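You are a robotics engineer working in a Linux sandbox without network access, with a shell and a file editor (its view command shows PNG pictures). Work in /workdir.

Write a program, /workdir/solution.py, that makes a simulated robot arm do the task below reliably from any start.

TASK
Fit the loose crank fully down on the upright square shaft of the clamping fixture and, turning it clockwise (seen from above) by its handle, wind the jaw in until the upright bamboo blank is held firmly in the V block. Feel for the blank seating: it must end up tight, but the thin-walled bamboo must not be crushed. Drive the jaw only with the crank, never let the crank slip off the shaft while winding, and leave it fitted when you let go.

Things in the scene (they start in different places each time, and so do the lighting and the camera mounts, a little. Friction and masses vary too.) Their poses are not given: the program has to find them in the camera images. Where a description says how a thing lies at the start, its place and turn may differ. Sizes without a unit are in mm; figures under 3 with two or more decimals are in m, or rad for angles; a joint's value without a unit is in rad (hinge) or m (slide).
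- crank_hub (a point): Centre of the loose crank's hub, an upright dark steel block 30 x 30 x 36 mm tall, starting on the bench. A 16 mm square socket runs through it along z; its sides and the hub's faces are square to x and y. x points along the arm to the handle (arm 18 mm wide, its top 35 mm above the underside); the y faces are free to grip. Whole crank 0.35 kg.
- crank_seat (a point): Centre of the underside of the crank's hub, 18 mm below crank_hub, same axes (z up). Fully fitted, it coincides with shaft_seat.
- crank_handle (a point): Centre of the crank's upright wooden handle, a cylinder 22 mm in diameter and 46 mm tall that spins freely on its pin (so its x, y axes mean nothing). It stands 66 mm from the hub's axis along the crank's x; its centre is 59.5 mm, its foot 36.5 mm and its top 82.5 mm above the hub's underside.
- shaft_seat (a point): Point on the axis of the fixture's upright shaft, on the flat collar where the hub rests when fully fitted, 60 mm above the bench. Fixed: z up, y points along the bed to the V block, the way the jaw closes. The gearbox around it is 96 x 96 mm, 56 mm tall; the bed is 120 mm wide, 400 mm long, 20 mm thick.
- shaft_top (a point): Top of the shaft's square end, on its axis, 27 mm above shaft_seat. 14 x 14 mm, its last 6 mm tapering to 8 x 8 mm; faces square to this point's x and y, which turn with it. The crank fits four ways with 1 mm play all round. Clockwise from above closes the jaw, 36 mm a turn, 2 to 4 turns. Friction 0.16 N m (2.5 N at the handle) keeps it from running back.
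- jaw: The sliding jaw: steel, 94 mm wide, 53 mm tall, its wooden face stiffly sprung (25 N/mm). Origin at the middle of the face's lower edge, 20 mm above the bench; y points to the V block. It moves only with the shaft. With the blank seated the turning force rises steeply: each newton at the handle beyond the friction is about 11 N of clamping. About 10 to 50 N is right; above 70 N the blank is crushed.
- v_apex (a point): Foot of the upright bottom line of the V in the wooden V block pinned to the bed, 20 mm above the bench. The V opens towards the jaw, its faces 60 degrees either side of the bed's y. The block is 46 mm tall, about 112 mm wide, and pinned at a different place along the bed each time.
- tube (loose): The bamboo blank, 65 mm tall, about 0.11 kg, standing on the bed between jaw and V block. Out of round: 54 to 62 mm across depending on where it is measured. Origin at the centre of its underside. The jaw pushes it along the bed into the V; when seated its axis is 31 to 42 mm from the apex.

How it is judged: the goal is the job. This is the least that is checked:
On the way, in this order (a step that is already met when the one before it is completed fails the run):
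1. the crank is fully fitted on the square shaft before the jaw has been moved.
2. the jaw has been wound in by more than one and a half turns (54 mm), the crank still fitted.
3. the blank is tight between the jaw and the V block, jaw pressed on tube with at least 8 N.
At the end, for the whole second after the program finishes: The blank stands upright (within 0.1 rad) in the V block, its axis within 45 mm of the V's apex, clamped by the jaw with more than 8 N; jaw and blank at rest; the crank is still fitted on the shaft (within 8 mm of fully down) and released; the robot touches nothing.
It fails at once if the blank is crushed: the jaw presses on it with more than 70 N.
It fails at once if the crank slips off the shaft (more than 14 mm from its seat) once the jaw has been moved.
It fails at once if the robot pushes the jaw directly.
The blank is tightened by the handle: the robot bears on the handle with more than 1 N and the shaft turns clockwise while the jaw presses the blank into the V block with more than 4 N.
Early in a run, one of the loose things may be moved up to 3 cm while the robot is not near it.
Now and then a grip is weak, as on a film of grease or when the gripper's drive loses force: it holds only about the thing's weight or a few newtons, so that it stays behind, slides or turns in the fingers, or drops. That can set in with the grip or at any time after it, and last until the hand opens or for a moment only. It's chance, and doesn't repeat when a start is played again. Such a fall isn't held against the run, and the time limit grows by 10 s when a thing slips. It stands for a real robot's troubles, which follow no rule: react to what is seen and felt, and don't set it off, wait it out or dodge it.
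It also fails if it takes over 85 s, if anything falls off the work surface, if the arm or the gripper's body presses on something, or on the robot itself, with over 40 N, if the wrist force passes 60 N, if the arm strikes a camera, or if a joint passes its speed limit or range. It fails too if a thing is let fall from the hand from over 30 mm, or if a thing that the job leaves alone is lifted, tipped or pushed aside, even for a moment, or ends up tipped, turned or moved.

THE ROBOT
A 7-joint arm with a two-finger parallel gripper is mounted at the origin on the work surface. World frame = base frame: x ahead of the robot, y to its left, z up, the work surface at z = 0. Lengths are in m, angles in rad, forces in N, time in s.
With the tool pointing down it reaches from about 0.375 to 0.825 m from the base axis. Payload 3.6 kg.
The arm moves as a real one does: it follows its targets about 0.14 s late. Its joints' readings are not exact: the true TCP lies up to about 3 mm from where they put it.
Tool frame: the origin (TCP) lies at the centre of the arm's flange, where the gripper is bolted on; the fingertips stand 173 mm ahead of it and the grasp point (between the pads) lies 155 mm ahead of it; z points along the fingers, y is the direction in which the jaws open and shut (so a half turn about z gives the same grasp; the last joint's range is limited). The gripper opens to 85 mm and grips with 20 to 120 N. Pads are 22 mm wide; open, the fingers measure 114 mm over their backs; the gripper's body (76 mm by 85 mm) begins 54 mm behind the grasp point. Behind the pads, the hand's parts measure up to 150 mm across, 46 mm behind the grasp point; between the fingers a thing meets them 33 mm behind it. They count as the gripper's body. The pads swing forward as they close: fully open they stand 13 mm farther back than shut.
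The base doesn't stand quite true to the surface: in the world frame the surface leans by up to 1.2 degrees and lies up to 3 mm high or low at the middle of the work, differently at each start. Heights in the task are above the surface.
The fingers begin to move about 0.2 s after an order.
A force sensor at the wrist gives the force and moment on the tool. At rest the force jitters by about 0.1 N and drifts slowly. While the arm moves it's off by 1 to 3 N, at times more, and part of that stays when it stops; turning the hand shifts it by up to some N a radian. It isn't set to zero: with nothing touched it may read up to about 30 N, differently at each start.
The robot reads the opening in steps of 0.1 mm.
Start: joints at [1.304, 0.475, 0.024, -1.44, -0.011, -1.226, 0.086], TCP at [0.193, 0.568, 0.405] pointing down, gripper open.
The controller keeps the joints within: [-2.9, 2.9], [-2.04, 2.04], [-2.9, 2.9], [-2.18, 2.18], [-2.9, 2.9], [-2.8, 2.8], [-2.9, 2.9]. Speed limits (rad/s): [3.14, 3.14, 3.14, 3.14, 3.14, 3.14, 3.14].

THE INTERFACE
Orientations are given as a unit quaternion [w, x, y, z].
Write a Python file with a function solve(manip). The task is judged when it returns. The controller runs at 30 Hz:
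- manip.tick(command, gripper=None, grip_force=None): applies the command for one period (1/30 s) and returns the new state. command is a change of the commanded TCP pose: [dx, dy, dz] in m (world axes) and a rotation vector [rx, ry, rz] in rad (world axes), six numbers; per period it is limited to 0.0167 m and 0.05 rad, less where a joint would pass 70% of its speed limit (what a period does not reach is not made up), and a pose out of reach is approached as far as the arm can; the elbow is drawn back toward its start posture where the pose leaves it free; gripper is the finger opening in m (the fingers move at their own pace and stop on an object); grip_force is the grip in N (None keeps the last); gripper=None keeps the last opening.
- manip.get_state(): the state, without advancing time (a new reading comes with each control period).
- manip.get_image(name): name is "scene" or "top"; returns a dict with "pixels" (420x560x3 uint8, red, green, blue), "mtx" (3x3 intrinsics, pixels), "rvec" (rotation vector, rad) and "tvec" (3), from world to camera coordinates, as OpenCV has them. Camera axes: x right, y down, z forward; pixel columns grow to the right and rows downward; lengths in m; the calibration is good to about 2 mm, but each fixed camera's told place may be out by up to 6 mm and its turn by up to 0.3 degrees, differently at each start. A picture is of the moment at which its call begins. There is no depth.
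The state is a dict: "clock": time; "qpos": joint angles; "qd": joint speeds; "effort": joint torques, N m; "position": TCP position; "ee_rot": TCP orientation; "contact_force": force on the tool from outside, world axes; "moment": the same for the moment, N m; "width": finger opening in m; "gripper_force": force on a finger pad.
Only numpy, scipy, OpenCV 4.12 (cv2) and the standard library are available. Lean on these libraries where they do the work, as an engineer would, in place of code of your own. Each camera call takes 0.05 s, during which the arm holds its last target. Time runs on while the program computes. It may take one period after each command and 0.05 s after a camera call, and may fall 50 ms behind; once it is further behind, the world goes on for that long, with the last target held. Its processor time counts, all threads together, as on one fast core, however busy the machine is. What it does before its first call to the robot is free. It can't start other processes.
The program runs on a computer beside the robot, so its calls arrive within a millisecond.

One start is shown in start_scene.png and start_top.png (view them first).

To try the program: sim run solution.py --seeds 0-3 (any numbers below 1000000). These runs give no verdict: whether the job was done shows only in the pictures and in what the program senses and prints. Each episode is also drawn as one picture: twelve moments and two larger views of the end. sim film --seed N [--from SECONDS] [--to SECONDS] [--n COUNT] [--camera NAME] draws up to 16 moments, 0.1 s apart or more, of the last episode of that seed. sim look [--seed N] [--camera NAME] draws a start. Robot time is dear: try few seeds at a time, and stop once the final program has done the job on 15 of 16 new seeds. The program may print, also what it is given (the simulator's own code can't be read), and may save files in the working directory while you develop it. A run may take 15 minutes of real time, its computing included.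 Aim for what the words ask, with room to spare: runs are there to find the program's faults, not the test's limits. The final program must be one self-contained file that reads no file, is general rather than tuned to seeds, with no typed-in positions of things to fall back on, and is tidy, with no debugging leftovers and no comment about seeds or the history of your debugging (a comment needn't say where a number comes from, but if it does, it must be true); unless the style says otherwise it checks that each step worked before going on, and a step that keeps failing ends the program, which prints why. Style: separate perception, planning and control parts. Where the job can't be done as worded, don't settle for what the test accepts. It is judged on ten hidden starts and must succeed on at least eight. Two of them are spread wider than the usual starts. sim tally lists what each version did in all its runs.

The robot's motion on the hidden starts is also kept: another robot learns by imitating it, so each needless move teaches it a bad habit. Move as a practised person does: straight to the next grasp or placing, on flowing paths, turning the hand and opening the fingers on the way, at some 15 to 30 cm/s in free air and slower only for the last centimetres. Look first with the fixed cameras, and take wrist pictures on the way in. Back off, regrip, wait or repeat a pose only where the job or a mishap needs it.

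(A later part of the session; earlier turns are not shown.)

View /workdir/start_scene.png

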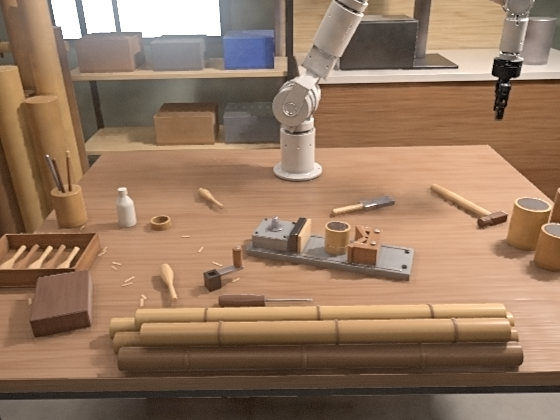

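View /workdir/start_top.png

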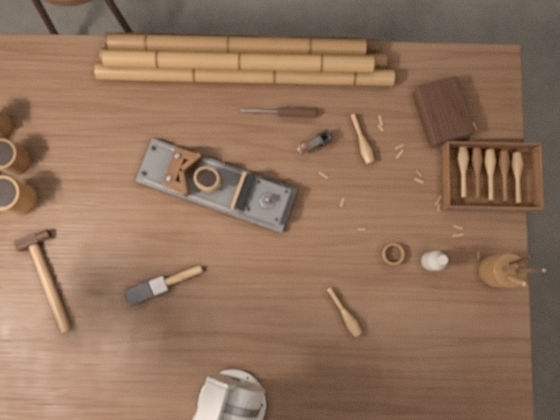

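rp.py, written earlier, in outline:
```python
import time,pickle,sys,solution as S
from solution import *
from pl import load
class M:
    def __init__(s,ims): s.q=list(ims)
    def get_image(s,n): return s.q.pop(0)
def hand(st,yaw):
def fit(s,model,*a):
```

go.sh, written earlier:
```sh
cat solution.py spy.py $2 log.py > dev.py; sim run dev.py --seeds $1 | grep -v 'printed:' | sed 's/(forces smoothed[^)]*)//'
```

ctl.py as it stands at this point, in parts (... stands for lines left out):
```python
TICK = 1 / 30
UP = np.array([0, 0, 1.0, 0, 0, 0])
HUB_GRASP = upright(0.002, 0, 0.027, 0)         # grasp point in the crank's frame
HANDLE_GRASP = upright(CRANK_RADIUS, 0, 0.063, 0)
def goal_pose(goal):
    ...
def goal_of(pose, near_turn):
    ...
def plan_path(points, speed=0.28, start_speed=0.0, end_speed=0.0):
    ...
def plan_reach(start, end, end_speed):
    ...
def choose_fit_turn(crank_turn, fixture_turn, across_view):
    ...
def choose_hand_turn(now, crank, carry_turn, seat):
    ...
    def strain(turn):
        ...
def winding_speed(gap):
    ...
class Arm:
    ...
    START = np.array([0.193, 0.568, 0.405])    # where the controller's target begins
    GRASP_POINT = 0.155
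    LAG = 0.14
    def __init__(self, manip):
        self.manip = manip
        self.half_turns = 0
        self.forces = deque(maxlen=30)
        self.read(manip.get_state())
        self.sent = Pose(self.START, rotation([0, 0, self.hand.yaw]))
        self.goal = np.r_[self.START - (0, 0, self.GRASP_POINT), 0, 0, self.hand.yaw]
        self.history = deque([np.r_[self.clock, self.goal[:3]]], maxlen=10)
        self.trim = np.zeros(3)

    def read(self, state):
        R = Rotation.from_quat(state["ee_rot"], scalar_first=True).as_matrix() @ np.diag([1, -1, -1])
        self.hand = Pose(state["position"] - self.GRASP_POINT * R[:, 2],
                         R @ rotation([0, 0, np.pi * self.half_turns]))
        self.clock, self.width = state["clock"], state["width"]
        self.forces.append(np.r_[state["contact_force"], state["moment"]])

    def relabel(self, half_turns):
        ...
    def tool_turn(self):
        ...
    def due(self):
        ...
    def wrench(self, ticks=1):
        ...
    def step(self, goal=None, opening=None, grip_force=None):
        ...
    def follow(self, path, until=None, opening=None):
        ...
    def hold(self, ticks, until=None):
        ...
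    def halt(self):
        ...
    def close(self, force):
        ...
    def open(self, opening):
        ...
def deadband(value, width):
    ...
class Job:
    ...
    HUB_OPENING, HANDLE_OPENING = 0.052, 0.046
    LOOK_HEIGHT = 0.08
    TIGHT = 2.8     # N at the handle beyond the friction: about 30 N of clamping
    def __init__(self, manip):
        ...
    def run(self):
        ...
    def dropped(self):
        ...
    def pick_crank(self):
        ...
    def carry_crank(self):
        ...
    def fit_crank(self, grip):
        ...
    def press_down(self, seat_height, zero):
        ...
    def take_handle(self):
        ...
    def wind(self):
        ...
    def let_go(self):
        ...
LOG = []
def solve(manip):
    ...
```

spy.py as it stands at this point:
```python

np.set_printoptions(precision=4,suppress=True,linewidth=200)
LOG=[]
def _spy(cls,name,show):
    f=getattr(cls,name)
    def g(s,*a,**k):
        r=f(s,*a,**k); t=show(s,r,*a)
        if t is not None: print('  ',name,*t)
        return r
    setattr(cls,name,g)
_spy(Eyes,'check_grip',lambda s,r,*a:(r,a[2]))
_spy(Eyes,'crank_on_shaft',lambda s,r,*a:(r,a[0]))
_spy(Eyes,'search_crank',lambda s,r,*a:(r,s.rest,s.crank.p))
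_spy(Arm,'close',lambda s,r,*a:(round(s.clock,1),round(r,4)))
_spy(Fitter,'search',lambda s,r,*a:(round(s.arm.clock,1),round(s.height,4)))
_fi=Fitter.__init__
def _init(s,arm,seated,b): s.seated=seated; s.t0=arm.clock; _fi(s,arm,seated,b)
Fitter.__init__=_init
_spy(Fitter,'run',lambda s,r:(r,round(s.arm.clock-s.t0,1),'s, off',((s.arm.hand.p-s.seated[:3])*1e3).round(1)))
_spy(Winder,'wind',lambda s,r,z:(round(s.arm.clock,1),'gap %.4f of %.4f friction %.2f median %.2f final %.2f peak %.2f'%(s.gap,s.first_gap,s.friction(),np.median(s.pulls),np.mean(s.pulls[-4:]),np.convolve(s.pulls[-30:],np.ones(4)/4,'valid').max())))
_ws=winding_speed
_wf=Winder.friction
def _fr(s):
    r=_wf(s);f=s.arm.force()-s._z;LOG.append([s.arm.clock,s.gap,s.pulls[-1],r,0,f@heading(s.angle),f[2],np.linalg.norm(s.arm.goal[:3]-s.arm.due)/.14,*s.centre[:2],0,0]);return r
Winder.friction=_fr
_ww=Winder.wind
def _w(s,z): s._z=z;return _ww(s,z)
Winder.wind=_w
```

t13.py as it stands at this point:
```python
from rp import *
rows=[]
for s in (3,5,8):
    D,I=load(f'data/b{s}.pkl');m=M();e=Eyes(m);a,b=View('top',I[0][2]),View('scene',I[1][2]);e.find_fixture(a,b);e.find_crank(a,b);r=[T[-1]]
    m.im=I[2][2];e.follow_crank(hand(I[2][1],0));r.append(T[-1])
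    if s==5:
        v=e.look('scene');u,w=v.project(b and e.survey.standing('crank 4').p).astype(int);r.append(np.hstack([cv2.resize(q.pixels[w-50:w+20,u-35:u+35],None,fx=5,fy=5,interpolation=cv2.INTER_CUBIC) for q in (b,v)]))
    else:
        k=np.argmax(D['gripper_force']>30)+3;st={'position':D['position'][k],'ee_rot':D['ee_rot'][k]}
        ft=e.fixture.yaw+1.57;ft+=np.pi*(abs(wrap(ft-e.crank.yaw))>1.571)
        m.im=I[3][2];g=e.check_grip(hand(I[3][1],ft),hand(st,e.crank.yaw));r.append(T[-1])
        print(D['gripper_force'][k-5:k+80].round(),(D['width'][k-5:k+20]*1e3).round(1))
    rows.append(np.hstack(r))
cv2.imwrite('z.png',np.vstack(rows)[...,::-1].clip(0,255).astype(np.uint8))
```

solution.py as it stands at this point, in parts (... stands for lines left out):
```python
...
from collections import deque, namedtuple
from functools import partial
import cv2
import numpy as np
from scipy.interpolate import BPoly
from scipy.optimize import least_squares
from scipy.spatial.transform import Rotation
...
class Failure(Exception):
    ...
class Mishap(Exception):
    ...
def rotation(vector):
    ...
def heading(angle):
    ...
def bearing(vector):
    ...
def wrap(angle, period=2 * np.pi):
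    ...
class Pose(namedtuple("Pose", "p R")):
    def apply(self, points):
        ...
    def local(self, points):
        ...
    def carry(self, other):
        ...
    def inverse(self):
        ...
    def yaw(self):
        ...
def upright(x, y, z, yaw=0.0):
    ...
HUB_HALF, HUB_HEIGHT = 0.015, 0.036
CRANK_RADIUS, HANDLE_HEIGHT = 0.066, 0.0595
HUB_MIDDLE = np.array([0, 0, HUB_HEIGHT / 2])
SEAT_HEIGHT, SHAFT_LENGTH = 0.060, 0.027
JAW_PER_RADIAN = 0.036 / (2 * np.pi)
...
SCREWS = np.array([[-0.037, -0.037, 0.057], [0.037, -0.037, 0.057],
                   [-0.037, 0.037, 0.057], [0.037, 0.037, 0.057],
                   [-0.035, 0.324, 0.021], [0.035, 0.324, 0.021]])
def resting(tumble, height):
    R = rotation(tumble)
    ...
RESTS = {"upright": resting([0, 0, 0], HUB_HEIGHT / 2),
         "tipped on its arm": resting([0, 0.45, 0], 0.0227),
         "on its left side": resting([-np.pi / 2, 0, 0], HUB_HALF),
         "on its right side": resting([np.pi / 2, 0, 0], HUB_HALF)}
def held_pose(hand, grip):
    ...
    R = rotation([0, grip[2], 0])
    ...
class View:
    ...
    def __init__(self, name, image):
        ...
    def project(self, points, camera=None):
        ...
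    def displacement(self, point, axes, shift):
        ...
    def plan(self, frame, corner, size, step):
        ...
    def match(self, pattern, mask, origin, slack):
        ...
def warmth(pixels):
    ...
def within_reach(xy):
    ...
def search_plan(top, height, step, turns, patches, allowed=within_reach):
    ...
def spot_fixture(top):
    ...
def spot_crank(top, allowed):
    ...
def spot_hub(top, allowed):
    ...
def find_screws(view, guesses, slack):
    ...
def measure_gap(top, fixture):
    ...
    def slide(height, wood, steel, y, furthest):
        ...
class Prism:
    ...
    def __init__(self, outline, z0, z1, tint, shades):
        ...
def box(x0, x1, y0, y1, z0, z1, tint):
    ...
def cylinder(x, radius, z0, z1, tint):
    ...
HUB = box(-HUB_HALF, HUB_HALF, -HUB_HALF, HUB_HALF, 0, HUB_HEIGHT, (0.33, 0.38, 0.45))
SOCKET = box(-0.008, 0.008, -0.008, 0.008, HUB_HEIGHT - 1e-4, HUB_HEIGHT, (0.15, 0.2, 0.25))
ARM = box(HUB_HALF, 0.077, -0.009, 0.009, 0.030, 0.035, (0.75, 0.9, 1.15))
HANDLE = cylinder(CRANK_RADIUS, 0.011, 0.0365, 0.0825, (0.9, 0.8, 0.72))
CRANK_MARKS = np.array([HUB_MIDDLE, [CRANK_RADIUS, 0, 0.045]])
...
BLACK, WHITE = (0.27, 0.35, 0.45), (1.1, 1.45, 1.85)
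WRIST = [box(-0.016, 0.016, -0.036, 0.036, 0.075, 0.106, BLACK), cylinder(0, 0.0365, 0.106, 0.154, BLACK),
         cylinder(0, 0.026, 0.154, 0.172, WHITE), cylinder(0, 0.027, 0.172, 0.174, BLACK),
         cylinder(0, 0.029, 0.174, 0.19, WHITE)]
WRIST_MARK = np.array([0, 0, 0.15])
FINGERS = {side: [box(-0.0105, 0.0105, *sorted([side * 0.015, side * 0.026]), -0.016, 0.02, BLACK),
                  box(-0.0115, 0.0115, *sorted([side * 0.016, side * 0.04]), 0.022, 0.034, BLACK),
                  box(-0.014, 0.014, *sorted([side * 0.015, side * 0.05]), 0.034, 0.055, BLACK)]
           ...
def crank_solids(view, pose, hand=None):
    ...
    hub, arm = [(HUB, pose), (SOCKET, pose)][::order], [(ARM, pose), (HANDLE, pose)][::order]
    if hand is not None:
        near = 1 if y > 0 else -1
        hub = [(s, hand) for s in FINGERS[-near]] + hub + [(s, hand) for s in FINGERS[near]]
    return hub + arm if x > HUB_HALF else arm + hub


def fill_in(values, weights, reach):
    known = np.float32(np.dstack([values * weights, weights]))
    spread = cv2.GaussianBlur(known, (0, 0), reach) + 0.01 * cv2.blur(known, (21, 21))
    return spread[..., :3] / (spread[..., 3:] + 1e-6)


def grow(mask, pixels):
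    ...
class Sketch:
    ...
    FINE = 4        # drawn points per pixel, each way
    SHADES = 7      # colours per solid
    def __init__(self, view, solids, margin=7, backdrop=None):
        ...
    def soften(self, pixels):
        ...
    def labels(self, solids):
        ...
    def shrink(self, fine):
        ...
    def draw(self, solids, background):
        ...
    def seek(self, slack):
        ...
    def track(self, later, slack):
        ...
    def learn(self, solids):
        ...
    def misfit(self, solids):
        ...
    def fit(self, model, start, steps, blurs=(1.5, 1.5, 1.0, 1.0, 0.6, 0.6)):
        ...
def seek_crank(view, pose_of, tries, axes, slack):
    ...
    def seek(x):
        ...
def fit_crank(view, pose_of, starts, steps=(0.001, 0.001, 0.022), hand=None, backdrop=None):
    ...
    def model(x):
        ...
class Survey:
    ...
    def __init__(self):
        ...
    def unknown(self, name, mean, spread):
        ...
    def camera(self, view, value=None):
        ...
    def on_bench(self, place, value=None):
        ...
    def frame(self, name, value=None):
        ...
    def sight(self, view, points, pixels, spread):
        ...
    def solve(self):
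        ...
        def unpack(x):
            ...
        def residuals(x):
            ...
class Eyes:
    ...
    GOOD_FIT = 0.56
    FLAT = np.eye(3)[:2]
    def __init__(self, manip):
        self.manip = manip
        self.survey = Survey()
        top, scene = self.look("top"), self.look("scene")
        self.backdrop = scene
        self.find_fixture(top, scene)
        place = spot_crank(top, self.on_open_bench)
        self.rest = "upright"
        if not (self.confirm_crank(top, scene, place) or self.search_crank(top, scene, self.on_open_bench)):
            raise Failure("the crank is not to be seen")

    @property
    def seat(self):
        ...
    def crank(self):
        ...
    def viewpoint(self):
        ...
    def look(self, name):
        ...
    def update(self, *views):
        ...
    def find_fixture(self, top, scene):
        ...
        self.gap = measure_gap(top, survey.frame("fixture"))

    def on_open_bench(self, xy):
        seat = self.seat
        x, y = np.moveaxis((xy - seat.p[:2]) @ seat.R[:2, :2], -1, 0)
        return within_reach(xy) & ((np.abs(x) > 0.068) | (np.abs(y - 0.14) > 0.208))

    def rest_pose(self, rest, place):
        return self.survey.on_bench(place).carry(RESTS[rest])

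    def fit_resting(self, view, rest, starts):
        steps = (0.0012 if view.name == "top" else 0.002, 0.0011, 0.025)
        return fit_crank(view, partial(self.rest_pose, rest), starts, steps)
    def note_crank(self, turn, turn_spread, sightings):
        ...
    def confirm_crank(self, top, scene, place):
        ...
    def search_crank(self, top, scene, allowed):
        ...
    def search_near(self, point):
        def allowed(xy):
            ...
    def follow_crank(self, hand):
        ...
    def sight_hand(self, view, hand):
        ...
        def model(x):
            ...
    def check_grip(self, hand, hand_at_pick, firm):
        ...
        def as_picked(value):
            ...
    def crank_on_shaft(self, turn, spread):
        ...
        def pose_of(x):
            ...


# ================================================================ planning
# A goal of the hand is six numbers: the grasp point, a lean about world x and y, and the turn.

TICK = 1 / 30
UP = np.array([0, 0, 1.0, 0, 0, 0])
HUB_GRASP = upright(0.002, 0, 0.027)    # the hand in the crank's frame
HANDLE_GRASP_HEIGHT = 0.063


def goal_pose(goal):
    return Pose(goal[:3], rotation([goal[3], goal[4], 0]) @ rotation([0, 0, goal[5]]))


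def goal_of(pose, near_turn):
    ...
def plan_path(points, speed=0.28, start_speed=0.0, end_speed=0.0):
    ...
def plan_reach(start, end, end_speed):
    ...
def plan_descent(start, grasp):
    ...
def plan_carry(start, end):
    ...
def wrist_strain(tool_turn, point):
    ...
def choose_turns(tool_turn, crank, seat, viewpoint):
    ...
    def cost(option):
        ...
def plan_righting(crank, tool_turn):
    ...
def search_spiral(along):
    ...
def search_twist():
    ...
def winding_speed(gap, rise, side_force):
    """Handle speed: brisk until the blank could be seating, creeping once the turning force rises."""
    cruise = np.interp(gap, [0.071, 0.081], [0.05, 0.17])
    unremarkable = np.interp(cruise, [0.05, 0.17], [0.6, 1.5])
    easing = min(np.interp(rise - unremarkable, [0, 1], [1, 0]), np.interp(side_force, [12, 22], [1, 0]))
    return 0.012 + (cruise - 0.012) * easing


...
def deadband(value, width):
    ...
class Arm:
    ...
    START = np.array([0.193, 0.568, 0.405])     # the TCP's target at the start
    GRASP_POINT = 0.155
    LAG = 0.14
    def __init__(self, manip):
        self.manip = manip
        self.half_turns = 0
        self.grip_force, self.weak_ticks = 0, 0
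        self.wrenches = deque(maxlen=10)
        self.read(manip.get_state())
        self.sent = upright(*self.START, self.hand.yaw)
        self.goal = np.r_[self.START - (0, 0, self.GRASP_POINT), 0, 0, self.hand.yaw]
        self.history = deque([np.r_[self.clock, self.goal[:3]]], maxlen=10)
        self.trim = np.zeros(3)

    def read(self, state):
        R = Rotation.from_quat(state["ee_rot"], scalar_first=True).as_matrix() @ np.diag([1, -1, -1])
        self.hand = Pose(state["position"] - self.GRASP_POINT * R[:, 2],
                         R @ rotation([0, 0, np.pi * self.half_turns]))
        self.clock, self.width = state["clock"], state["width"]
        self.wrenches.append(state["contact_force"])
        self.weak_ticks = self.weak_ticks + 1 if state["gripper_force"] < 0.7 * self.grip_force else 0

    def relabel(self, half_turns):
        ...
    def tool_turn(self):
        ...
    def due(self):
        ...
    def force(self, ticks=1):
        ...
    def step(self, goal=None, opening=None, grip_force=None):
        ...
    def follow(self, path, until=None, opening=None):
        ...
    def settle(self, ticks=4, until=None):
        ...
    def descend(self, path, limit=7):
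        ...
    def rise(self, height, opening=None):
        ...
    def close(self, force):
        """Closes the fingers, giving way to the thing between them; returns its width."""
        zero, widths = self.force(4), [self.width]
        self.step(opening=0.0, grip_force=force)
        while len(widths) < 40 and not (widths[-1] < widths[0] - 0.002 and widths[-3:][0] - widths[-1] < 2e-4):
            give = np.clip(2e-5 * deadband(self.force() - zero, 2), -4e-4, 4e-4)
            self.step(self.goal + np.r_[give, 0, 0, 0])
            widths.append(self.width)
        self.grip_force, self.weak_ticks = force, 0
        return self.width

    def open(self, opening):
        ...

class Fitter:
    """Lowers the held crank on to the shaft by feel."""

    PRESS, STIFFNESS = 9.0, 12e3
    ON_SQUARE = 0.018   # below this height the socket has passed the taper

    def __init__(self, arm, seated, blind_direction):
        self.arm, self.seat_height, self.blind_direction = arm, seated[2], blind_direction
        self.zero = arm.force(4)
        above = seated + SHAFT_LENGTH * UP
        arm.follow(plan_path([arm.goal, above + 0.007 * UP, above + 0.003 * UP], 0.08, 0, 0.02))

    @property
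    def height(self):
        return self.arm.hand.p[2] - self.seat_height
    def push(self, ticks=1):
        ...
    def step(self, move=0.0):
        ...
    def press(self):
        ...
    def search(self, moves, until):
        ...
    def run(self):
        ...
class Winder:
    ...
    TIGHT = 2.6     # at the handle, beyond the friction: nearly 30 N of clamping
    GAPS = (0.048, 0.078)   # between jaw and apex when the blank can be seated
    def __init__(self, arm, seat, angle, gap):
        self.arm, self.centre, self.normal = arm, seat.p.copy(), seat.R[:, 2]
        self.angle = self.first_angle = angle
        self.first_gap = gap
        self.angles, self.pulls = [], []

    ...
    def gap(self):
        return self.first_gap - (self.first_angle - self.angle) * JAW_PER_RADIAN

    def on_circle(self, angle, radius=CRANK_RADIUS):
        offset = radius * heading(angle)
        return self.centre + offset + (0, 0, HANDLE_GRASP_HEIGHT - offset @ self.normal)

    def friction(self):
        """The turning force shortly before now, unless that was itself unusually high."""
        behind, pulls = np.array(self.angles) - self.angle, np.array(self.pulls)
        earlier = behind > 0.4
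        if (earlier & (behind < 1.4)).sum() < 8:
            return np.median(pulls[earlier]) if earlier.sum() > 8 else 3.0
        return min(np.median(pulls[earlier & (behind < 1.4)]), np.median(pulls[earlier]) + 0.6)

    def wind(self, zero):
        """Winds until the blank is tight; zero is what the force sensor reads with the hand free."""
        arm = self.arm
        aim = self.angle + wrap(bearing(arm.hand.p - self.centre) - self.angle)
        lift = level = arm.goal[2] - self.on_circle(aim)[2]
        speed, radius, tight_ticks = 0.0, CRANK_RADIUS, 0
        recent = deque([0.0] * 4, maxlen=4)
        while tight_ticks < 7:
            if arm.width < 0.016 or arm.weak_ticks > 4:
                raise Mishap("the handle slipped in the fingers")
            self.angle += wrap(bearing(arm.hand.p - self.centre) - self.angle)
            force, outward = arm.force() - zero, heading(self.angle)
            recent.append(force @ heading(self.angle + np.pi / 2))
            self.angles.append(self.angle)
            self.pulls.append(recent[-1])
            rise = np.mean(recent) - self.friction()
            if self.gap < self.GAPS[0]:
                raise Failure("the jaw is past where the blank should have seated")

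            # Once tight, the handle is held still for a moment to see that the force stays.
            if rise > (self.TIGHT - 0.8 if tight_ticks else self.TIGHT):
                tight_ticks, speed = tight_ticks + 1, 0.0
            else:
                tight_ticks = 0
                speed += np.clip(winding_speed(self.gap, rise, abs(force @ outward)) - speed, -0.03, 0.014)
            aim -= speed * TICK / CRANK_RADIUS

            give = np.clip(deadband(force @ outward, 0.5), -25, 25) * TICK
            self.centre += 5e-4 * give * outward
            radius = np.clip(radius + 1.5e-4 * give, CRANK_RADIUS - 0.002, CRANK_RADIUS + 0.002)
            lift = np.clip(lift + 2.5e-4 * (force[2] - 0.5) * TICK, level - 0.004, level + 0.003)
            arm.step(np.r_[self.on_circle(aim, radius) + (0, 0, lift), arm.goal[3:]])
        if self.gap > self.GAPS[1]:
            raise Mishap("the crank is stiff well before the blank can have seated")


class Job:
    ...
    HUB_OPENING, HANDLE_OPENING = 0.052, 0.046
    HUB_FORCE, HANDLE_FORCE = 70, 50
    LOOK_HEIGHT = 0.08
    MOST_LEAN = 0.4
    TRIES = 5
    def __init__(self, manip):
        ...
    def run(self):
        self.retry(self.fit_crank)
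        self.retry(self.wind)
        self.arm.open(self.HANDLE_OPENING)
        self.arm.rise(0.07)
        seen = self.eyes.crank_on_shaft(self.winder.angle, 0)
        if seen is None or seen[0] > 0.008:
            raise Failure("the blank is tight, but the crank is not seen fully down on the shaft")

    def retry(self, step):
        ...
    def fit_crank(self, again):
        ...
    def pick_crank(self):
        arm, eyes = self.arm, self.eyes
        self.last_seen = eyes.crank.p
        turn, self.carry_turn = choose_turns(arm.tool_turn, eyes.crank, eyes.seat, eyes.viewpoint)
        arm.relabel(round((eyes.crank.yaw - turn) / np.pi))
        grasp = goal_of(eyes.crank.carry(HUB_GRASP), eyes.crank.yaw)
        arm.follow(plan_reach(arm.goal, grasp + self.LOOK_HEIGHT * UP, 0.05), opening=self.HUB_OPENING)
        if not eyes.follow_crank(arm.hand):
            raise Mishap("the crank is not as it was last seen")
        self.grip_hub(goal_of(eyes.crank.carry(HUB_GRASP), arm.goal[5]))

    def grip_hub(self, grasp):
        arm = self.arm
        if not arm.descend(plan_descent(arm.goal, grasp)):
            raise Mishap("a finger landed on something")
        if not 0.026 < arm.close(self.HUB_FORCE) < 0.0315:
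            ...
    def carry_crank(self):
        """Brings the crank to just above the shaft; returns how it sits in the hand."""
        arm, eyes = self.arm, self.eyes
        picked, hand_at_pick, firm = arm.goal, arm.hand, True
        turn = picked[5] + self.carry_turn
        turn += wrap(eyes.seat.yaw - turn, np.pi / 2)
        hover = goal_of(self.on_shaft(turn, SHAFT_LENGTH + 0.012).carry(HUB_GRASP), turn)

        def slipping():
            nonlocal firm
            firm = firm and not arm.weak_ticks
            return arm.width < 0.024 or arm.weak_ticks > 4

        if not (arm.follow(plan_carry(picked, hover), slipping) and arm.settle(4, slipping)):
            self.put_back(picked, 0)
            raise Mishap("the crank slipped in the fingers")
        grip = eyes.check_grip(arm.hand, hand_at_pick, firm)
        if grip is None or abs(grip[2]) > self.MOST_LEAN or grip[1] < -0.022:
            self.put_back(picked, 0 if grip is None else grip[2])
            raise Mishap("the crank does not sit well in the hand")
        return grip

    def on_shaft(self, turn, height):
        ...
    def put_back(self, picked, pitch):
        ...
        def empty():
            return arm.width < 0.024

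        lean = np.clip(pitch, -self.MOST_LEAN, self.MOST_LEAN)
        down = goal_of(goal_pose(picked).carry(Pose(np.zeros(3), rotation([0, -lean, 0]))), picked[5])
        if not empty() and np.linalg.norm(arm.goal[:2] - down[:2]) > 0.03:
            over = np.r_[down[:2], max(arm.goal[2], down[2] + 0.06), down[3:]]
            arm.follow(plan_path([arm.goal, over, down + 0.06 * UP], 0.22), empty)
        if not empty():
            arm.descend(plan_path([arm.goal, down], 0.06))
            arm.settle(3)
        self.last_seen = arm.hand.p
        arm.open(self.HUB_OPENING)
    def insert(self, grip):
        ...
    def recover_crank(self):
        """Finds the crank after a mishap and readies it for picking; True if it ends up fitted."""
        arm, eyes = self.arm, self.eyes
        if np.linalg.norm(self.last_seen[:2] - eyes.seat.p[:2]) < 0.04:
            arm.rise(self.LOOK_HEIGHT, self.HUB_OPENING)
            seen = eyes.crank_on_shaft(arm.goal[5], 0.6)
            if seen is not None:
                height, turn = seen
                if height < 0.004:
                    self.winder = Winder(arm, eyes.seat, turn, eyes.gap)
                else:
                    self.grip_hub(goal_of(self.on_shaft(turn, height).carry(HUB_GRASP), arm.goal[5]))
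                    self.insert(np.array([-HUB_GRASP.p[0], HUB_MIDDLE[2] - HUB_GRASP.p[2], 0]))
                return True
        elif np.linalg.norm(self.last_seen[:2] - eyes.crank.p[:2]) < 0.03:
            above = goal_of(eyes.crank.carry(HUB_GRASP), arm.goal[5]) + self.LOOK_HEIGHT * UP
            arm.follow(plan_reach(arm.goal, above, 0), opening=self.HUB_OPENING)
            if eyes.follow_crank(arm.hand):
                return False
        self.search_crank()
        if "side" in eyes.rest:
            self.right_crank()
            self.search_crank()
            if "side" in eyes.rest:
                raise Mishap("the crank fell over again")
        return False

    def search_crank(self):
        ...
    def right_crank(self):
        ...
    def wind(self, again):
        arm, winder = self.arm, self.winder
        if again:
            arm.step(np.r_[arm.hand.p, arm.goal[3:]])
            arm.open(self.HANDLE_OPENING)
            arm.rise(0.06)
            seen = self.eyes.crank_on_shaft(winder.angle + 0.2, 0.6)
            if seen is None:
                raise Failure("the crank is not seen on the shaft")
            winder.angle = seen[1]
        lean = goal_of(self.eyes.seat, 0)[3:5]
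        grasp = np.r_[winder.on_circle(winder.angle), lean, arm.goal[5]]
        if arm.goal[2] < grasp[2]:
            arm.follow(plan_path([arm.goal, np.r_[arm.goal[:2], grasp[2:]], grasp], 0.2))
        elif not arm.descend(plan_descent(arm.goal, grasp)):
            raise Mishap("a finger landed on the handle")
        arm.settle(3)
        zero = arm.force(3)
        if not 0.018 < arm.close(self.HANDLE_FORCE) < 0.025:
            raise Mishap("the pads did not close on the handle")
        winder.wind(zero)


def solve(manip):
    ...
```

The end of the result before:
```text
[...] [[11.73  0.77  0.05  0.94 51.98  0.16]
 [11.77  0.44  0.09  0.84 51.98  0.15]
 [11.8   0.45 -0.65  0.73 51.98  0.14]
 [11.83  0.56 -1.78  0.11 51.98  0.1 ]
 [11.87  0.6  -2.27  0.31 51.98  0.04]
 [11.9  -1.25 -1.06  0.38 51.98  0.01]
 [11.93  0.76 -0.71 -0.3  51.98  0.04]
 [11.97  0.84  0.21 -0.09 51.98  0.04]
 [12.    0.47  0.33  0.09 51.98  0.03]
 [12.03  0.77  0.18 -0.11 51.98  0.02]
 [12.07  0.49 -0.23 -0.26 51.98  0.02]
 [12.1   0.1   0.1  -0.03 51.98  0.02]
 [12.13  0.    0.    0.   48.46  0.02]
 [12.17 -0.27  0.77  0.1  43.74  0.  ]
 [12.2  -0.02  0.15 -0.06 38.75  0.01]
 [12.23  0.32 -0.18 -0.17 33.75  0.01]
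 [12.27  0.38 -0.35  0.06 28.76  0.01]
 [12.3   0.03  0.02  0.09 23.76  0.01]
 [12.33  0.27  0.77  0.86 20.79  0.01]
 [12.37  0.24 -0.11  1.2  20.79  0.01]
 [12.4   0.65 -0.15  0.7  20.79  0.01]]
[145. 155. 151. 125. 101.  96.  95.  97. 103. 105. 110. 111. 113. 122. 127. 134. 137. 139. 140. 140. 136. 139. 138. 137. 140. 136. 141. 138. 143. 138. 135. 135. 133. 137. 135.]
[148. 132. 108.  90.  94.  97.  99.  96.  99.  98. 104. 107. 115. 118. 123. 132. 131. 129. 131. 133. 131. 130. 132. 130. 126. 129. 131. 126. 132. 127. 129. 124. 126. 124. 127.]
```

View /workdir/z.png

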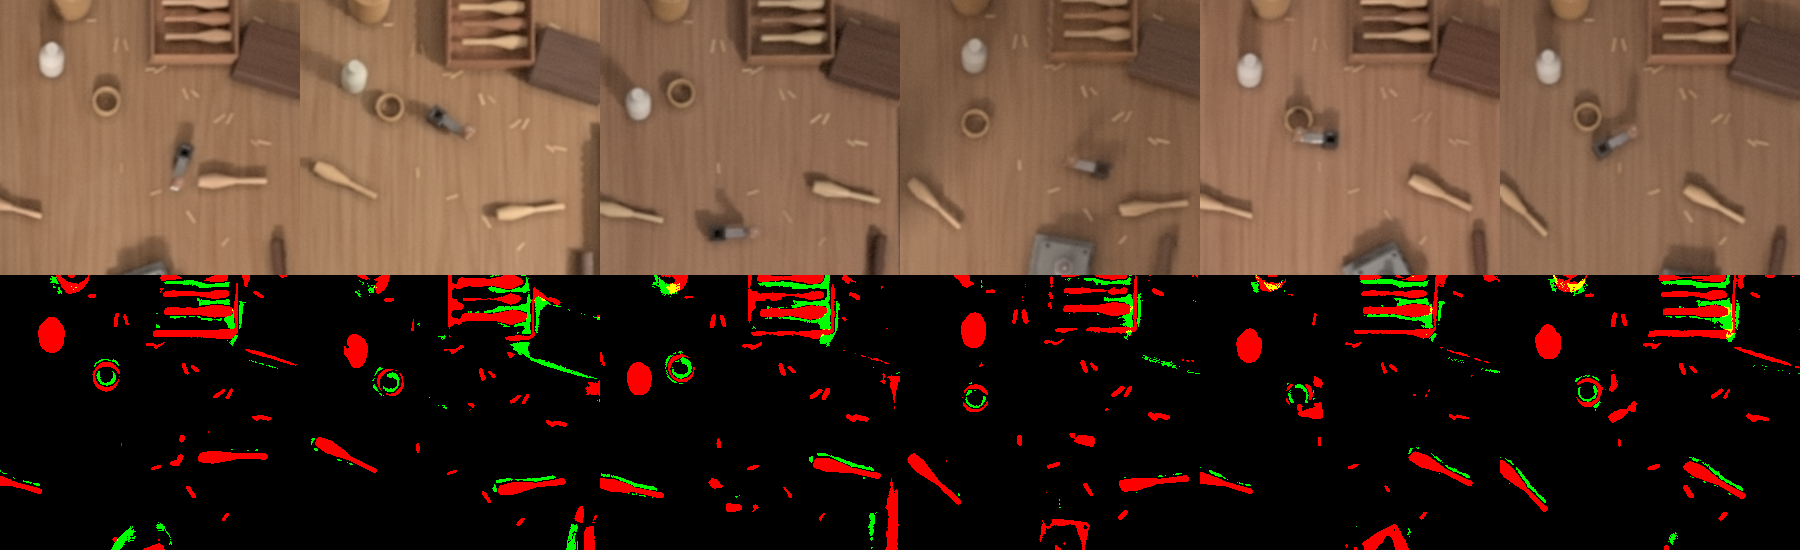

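```bash
cd /workdir; python3 - <<'E'
s=open('solution.py').read()
def R(a,b):
    global s
    assert s.count(a)==1,(s.count(a),a)
    s=s.replace(a,b)
R('''def fill_in(''','''def find_clutter(top, crank):
    """Pixels of things, other than the crank, that are paler or yellower than the bench and not tiny."""
    picture = cv2.GaussianBlur(top.pixels, (0, 0), 0.6)
    bench = np.float32(cv2.medianBlur(np.uint8(picture), 31))
    yellow = [(p[..., 1] - p[..., 2]) / (p[..., 0] + 5) for p in (picture, bench)]
    marked = np.uint8((picture[..., 1] > 1.08 * bench[..., 1]) | (yellow[0] - yellow[1] > 0.028))
    own = np.zeros_like(marked)
    for solid, pose in crank_solids(top, crank):
        cv2.fillConvexPoly(own, cv2.convexHull(np.int32(np.round(top.project(pose.apply(solid.corners))))), 1)
    marked[grow(own, 2) > 0] = 0
    _, labels, stats, _ = cv2.connectedComponentsWithStats(marked)
    return (labels > 0) & (stats[labels, cv2.CC_STAT_AREA] > 60)


def fill_in(''')
R('''        self.backdrop = scene
''','''        self.backdrop, self.overhead = scene, top
''')
R('''            raise Failure("the crank is not to be seen")
''','''            raise Failure("the crank is not to be seen")
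        self.clutter = find_clutter(top, self.crank)
''')
R('''    def rest_pose(self''','''    def hub_is_crowded(self):
        """Whether something lies where a finger would come down beside the hub."""
        x, y = np.meshgrid(np.arange(-0.016, 0.017, 0.002), np.arange(0.018, 0.045, 0.002))
        x, y = np.r_[x, x].ravel(), np.r_[y, -y].ravel()
        points = self.survey.frame(self.crank_name).apply(np.c_[x, y, np.full_like(x, 0.02)])
        u, v = np.int32(np.round(self.overhead.project(points, self.survey.camera(self.overhead)))).T
        rows, cols = self.clutter.shape
        return self.clutter[v.clip(0, rows - 1), u.clip(0, cols - 1)].sum() > 3

    def rest_pose(self''')
R('''HUB_GRASP = upright(0.002, 0, 0.027)    # the hand in the crank's frame
''','''HUB_GRASP = upright(0.002, 0, 0.027)    # the hand in the crank's frame
HIGH_GRASP = upright(0.002, 0, 0.041)   # keeps the fingertips above things next to the hub
''')
R("[0.6, 1.5])","[0.6, 2.2])")
R('''        zero, widths = self.force(4), [self.width]
        self.step(opening=0.0, grip_force=force)
        while len(widths) < 40 and not (widths[-1] < widths[0] - 0.002 and widths[-3:][0] - widths[-1] < 2e-4):
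            give = np.clip(2e-5 * deadband(self.force() - zero, 2), -4e-4, 4e-4)
            self.step(self.goal + np.r_[give, 0, 0, 0])
            widths.append(self.width)
''','''        widths, free = [self.width], []
        self.step(opening=0.0, grip_force=force)
        while len(widths) < 40 and not (widths[-1] < widths[0] - 0.002 and widths[-3:][0] - widths[-1] < 2e-4):
            if self.width > widths[0] - 0.014:
                free.append(self.force())
                self.zero = np.median(free[-4:], axis=0)
            give = np.clip(2e-5 * deadband(self.force() - self.zero, 2), -4e-4, 4e-4)
            self.step(self.goal + np.r_[give, 0, 0, 0])
            widths.append(self.width)
''')
R('''        """Closes the fingers, giving way to the thing between them; returns its width."""''','''        """Closes the fingers, giving way to the thing between them; returns its width.

        The force sensor is zeroed just before they touch."""''')
R("        self.trim = np.zeros(3)\n","        self.trim, self.zero = np.zeros(3), self.force()\n")
s=s.replace("self.wrenches","self.forces")
a=s.index("    def friction(self)");b=s.index("        aim = self.angle + wrap")
s=s[:a]+'''    def idle_pull(self):
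        """The turning force to expect here from friction and from the force sensor's offset."""
        angles, pulls = np.array(self.angles), np.array(self.pulls)
        terms = np.c_[np.ones(len(angles)), np.cos(angles), np.sin(angles)]
        earlier = (angles > self.angle + 0.4) & (angles < angles[0] - 0.3)
        known, prior = terms[earlier], np.array([self.friction, 0, 0])
        fit = prior + np.linalg.solve(known.T @ known + 8 * np.eye(3), known.T @ (pulls[earlier] - known @ prior))
        lately = (pulls - terms @ fit)[earlier & (angles < self.angle + 1.2)]
        if earlier.sum() > 60:
            self.friction = fit[0]
        return terms[-1] @ fit + (np.clip(np.median(lately), -0.6, 0.6) if len(lately) > 8 else 0)

    def wind(self):
        """Winds until the blank is tight."""
        arm = self.arm
        self.angles, self.pulls = [], []
'''+s[b:]
R('''        self.first_gap = gap
        self.angles, self.pulls = [], []
''','''        self.first_gap, self.friction = gap, 2.5
''')
R("        recent = deque([0.0] * 4, maxlen=4)\n","")
R('''arm.force() - zero, heading(self.angle)
            recent.append(force @ heading(self.angle + np.pi / 2))
            self.angles.append(self.angle)
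            self.pulls.append(recent[-1])
            rise = np.mean(recent) - self.friction()
''','''arm.force() - arm.zero, heading(self.angle)
            self.angles.append(self.angle)
            self.pulls.append(force @ heading(self.angle + np.pi / 2))
            rise = np.mean(self.pulls[-4:]) - self.idle_pull()
''')
R('''            if rise > (self.TIGHT - 0.8 if tight_ticks else self.TIGHT):''','''            enough = self.TIGHT + np.interp(self.gap - self.GAPS[1], [0, 0.01], [0, 2.5])
            if rise > (enough - 0.8 if tight_ticks else enough):''')
R('''        arm.settle(3)
        zero = arm.force(3)
''','''        arm.settle(2)
''')
R("winder.wind(zero)","winder.wind()")
R('''        self.retry(self.wind)
        self.arm.open(self.HANDLE_OPENING)
        self.arm.rise(0.07)
''','''        try:
            self.retry(self.wind)
        finally:
            self.arm.open(self.HANDLE_OPENING)
            self.arm.rise(0.07)
''')
R('''        self.grip_hub(goal_of(eyes.crank.carry(HUB_GRASP), arm.goal[5]))

    def grip_hub(self, grasp):
        arm = self.arm
        if not arm.descend(plan_descent(arm.goal, grasp)):
            raise Mishap("a finger landed on something")
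''','''        self.grip_hub(eyes.crank, HIGH_GRASP if eyes.hub_is_crowded() else HUB_GRASP)

    def grip_hub(self, crank, hold):
        arm = self.arm
        if not arm.descend(plan_descent(arm.goal, goal_of(crank.carry(hold), arm.goal[5]))):
            hold = upright(hold.p[0], 0, crank.local(arm.goal[:3])[2])
            if hold.p[2] > HIGH_GRASP.p[2] + 0.004:
                raise Mishap("a finger landed on something")
        self.hold = hold
''')
R("0.012).carry(HUB_GRASP), turn)","0.012).carry(self.hold), turn)")
R("grip[1] < -0.022:","grip[1] < -0.029:")
R('''                    self.grip_hub(goal_of(self.on_shaft(turn, height).carry(HUB_GRASP), arm.goal[5]))
                    self.insert(np.array([-HUB_GRASP.p[0], HUB_MIDDLE[2] - HUB_GRASP.p[2], 0]))''','''                    self.grip_hub(self.on_shaft(turn, height), HUB_GRASP)
                    self.insert(np.r_[(HUB_MIDDLE - self.hold.p)[::2], 0])''')
R('''        above = seated + SHAFT_LENGTH * UP
        arm.follow(plan_path([arm.goal, above + 0.007 * UP, above + 0.003 * UP], 0.08, 0, 0.02))
''','''        above = seated + SHAFT_LENGTH * UP
        if arm.goal[2] > above[2] + 0.002:
            arm.follow(plan_path([arm.goal, above + 0.007 * UP, above + 0.003 * UP], 0.08, 0, 0.02))
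''')
R('''    def __init__(self, arm, seated, blind_direction):
        self.arm, self.seat_height, self.blind_direction = arm, seated[2], blind_direction
        self.zero = arm.force(4)
''','''    def __init__(self, arm, seated, blind_direction):
        self.arm, self.seat_height, self.blind_direction = arm, seated[2], blind_direction
        self.zero = arm.zero
''')
R('''0.08, 0, 0.02))
''','''0.08, 0, 0.02))
            self.zero = np.median(arm.forces, axis=0)
''')
R("rows, cols = self.clutter.shape","rows, cols = self.clutter.shape")
open('solution.py','w').write(s)
s=open('spy.py').read()
s=s.replace("Winder.friction","Winder.idle_pull").replace("lambda s,r,z:","lambda s,r:").replace("s.friction()","s.idle_pull()").replace("s._z;LOG","s.arm.zero;LOG")
s=s[:s.index("_ww=")]+"_spy(Eyes,'hub_is_crowded',lambda s,r:(r,) if r else None)\n"
open('spy.py','w').write(s)
E
export OMP_NUM_THREADS=1 OPENBLAS_NUM_THREADS=1; python3 - <<'E'
from rp import *
ims=[]
for s in range(14):
    D,I=load(f'data/b{s}.pkl');t=time.process_time();e=Eyes(M([i[2] for i in I]));e.follow_crank(hand(I[2][1],0));print(s,e.hub_is_crowded(),end='; ')
    a=e.overhead.pixels.copy();a[e.clutter]=(255,0,0);u,v=e.overhead.project(e.crank.p).astype(int);cv2.circle(a,(int(u),int(v)),16,(0,0,255));ims.append(a[100:330,280:490])
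cv2.imwrite('z.png',np.vstack([np.hstack(ims[:7]),np.hstack(ims[7:])])[...,::-1].astype(np.uint8))
E
cat > h_drop.py <<'E'
_st=Arm.step;_S={'n':0,'done':False}
import random as _r
_when=_r.SystemRandom().choice([14,20,26,32])
def _step(s,goal=None,opening=None,grip_force=None):
    if s.grip_force==70 and not _S['done']:
        _S['n']+=1
        if _S['n']==_when: print('   DROP',_when,s.clock,s.hand.p);opening=.033
        if _S['n']==_when+6: opening=0.;_S['done']=True
    _st(s,goal,opening,grip_force)
Arm.step=_step
Job.wind=lambda s,a:(_ for _ in ()).throw(Failure('fitted; test ends'))
E
bash go.sh 10,6; bash go.sh 14-19 h_drop.py
```

View /workdir/z.png

```text
0 False; 1 False; 2 False; 3 False; 4 False; 5 True; 6 False; 7 False; 8 False; 9 False; 10 True; 11 False; 12 False; 13 False; seed 10: ran (21.63 s, 0.65 s of it while the program computed)
  peaks : {'wrist_N': 26.22, 'joint_speed': 0.39}
       hub_is_crowded True
       close 5.8 0.0282
       check_grip [-0.0056 -0.0233  0.0138] True
       run True 2.2 s, off [-1.2  0.1 -2.5]
       close 11.6 0.0208
       wind 19.3 gap 0.0614 of 0.1370 friction 2.85 median 3.08 final 5.87 peak 5.87
       crank_on_shaft [ -0.0011 -14.4299] -14.603101282404495
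    The blank is clamped and the crank is left fitted.
    log c71c48
seed 6: ran (23.09 s, 0.51 s of it while the program computed)
  peaks : {'wrist_N': 19.97, 'joint_speed': 0.32}
       close 5.8 0.0289
       check_grip [ 0.0031 -0.0108  0.0223] True
       run True 1.8 s, off [ 0.  -0.1  0.1]
       close 11.1 0.0208
       wind 20.7 gap 0.0600 of 0.1570 friction 3.05 median 3.14 final 5.71 peak 5.77
       crank_on_shaft [ -0.0004 -18.309 ] -18.33808611737087
    The blank is clamped and the crank is left fitted.
    log a1a009
seed 6 drawn, picture: /workdir/pics/film_37_6.png
seed 10 drawn, picture: /workdir/pics/film_37_10.png
2 run
seed 14: ran (20.08 s, 1.85 s of it while the program computed)
  peaks : {'wrist_N': 13.1, 'joint_speed': 0.38}
       close 5.4 0.029
       DROP 32 6.475 [ 0.5744 -0.1158  0.1339]
    7.4 s: the crank slipped in the fingers
       crank_on_shaft None -1.5726635862800968
       search_crank True tipped on its arm [ 0.5764 -0.1657  0.0055]
       close 14.5 0.0289
       check_grip [-0.0021 -0.0103 -0.0375] True
       run True 1.8 s, off [ 0.2  0.2 -0.2]
    Stopped: fitted; test ends
    log 38bf99
seed 15: ran (38.43 s, 7.18 s of it while the program computed)
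  peaks : {'wrist_N': 48.26, 'joint_speed': 0.7}
       close 5.5 0.029
       DROP 32 6.5833 [ 0.4478 -0.1761  0.1221]
    7.5 s: the crank slipped in the fingers
       search_crank True on its left side [ 0.445  -0.0824  0.0103]
       search_crank True on its left side [ 0.4449 -0.081   0.0102]
    14.8 s: the crank fell over again
       search_crank True on its left side [ 0.4449 -0.0817  0.0101]
       search_crank True on its left side [ 0.4448 -0.0812  0.0101]
    21.9 s: the crank fell over again
       search_crank True on its left side [ 0.4447 -0.0812  0.0101]
       search_crank True on its left side [ 0.4449 -0.0817  0.0101]
    28.9 s: the crank fell over again
       search_crank True on its left side [ 0.4448 -0.0815  0.0101]
       search_crank True on its left side [ 0.4448 -0.0814  0.0101]
    36.0 s: the crank fell over again
    Stopped: 5 tries failed; in the last, the crank fell over again
    log c1c696
seed 16: ran (19.14 s, 1.77 s of it while the program computed)
  peaks : {'wrist_N': 12.74, 'joint_speed': 0.43}
       close 5.4 0.029
       DROP 20 6.0333 [ 0.5829 -0.1743  0.0953]
    6.9 s: the crank slipped in the fingers
       crank_on_shaft None -1.7751928762198472
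       search_crank True tipped on its arm [ 0.5981 -0.1275  0.0066]
       hub_is_crowded True
       close 13.7 0.0281
       check_grip [-0.0048 -0.0256 -0.0385] True
       run True 1.8 s, off [ 0.2  0.3 -0.1]
    Stopped: fitted; test ends
    log bbcd4a
seed 17: ran (44.05 s, 7.8 s of it while the program computed)
  peaks : {'wrist_N': 8.36, 'joint_speed': 0.8}
       hub_is_crowded True
       close 5.8 0.0282
       DROP 32 6.825 [ 0.4857 -0.2485  0.1416]
    7.7 s: the crank slipped in the fingers
       search_crank True on its left side [ 0.4965 -0.16    0.0131]
       close 13.4 0.0
       search_crank True on its left side [ 0.4966 -0.16    0.0132]
    16.5 s: the crank fell over again
       search_crank True on its left side [ 0.4968 -0.1607  0.0133]
       close 21.7 0.0
       search_crank True on its left side [ 0.4617 -0.1703  0.0129]
    24.8 s: the crank fell over again
       search_crank True on its left side [ 0.4611 -0.1698  0.0124]
       close 30.3 0.0
       search_crank True on its left side [ 0.4953 -0.158   0.0122]
    33.3 s: the crank fell over again
       search_crank True on its left side [ 0.4953 -0.1591  0.0121]
       close 38.4 0.0
       search_crank True on its left side [ 0.4601 -0.1684  0.0118]
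    41.5 s: the crank fell over again
    Stopped: 5 tries failed; in the last, the crank fell over again
    log c508ad
seed 18: ran (21.59 s, 1.81 s of it while the program computed)
  peaks : {'wrist_N': 18.13, 'joint_speed': 0.49}
       close 5.6 0.0292
       DROP 32 6.6667 [ 0.5825 -0.1387  0.1283]
    7.6 s: the crank slipped in the fingers
       crank_on_shaft None 1.3033174975749662
       search_crank True tipped on its arm [ 0.6472 -0.1438  0.0067]
       close 14.4 0.0292
       check_grip [-0.0036 -0.0048  0.2009] True
       run False 2.4 s, off [-0.8  0.2  9.9]
    18.6 s: the hub was not felt to land on its seat
       crank_on_shaft [-0.0008  1.5318] 1.1984345533209444
    Stopped: fitted; test ends
    log 07a8b1
seed 19: ran (11.37 s, 1.26 s of it while the program computed)
  peaks : {'wrist_N': 10.47, 'joint_speed': 0.48}
       close 5.9 0.029
       DROP 20 6.4917 [ 0.6011 -0.3191  0.0837]
    7.4 s: the crank slipped in the fingers
       search_crank False upright [ 0.6079 -0.3311 -0.0034]
    Stopped: the crank is lost, or lies in a way that the hand cannot take it
    log e86a84
seed 14 drawn, picture: /workdir/pics/film_43_14.png
seed 15 drawn, picture: /workdir/pics/film_43_15.png
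seed 16 drawn, picture: /workdir/pics/film_43_16.png
seed 17 drawn, picture: /workdir/pics/film_43_17.png
seed 18 drawn, picture: /workdir/pics/film_43_18.png
seed 19 drawn, picture: /workdir/pics/film_43_19.png
6 run
```

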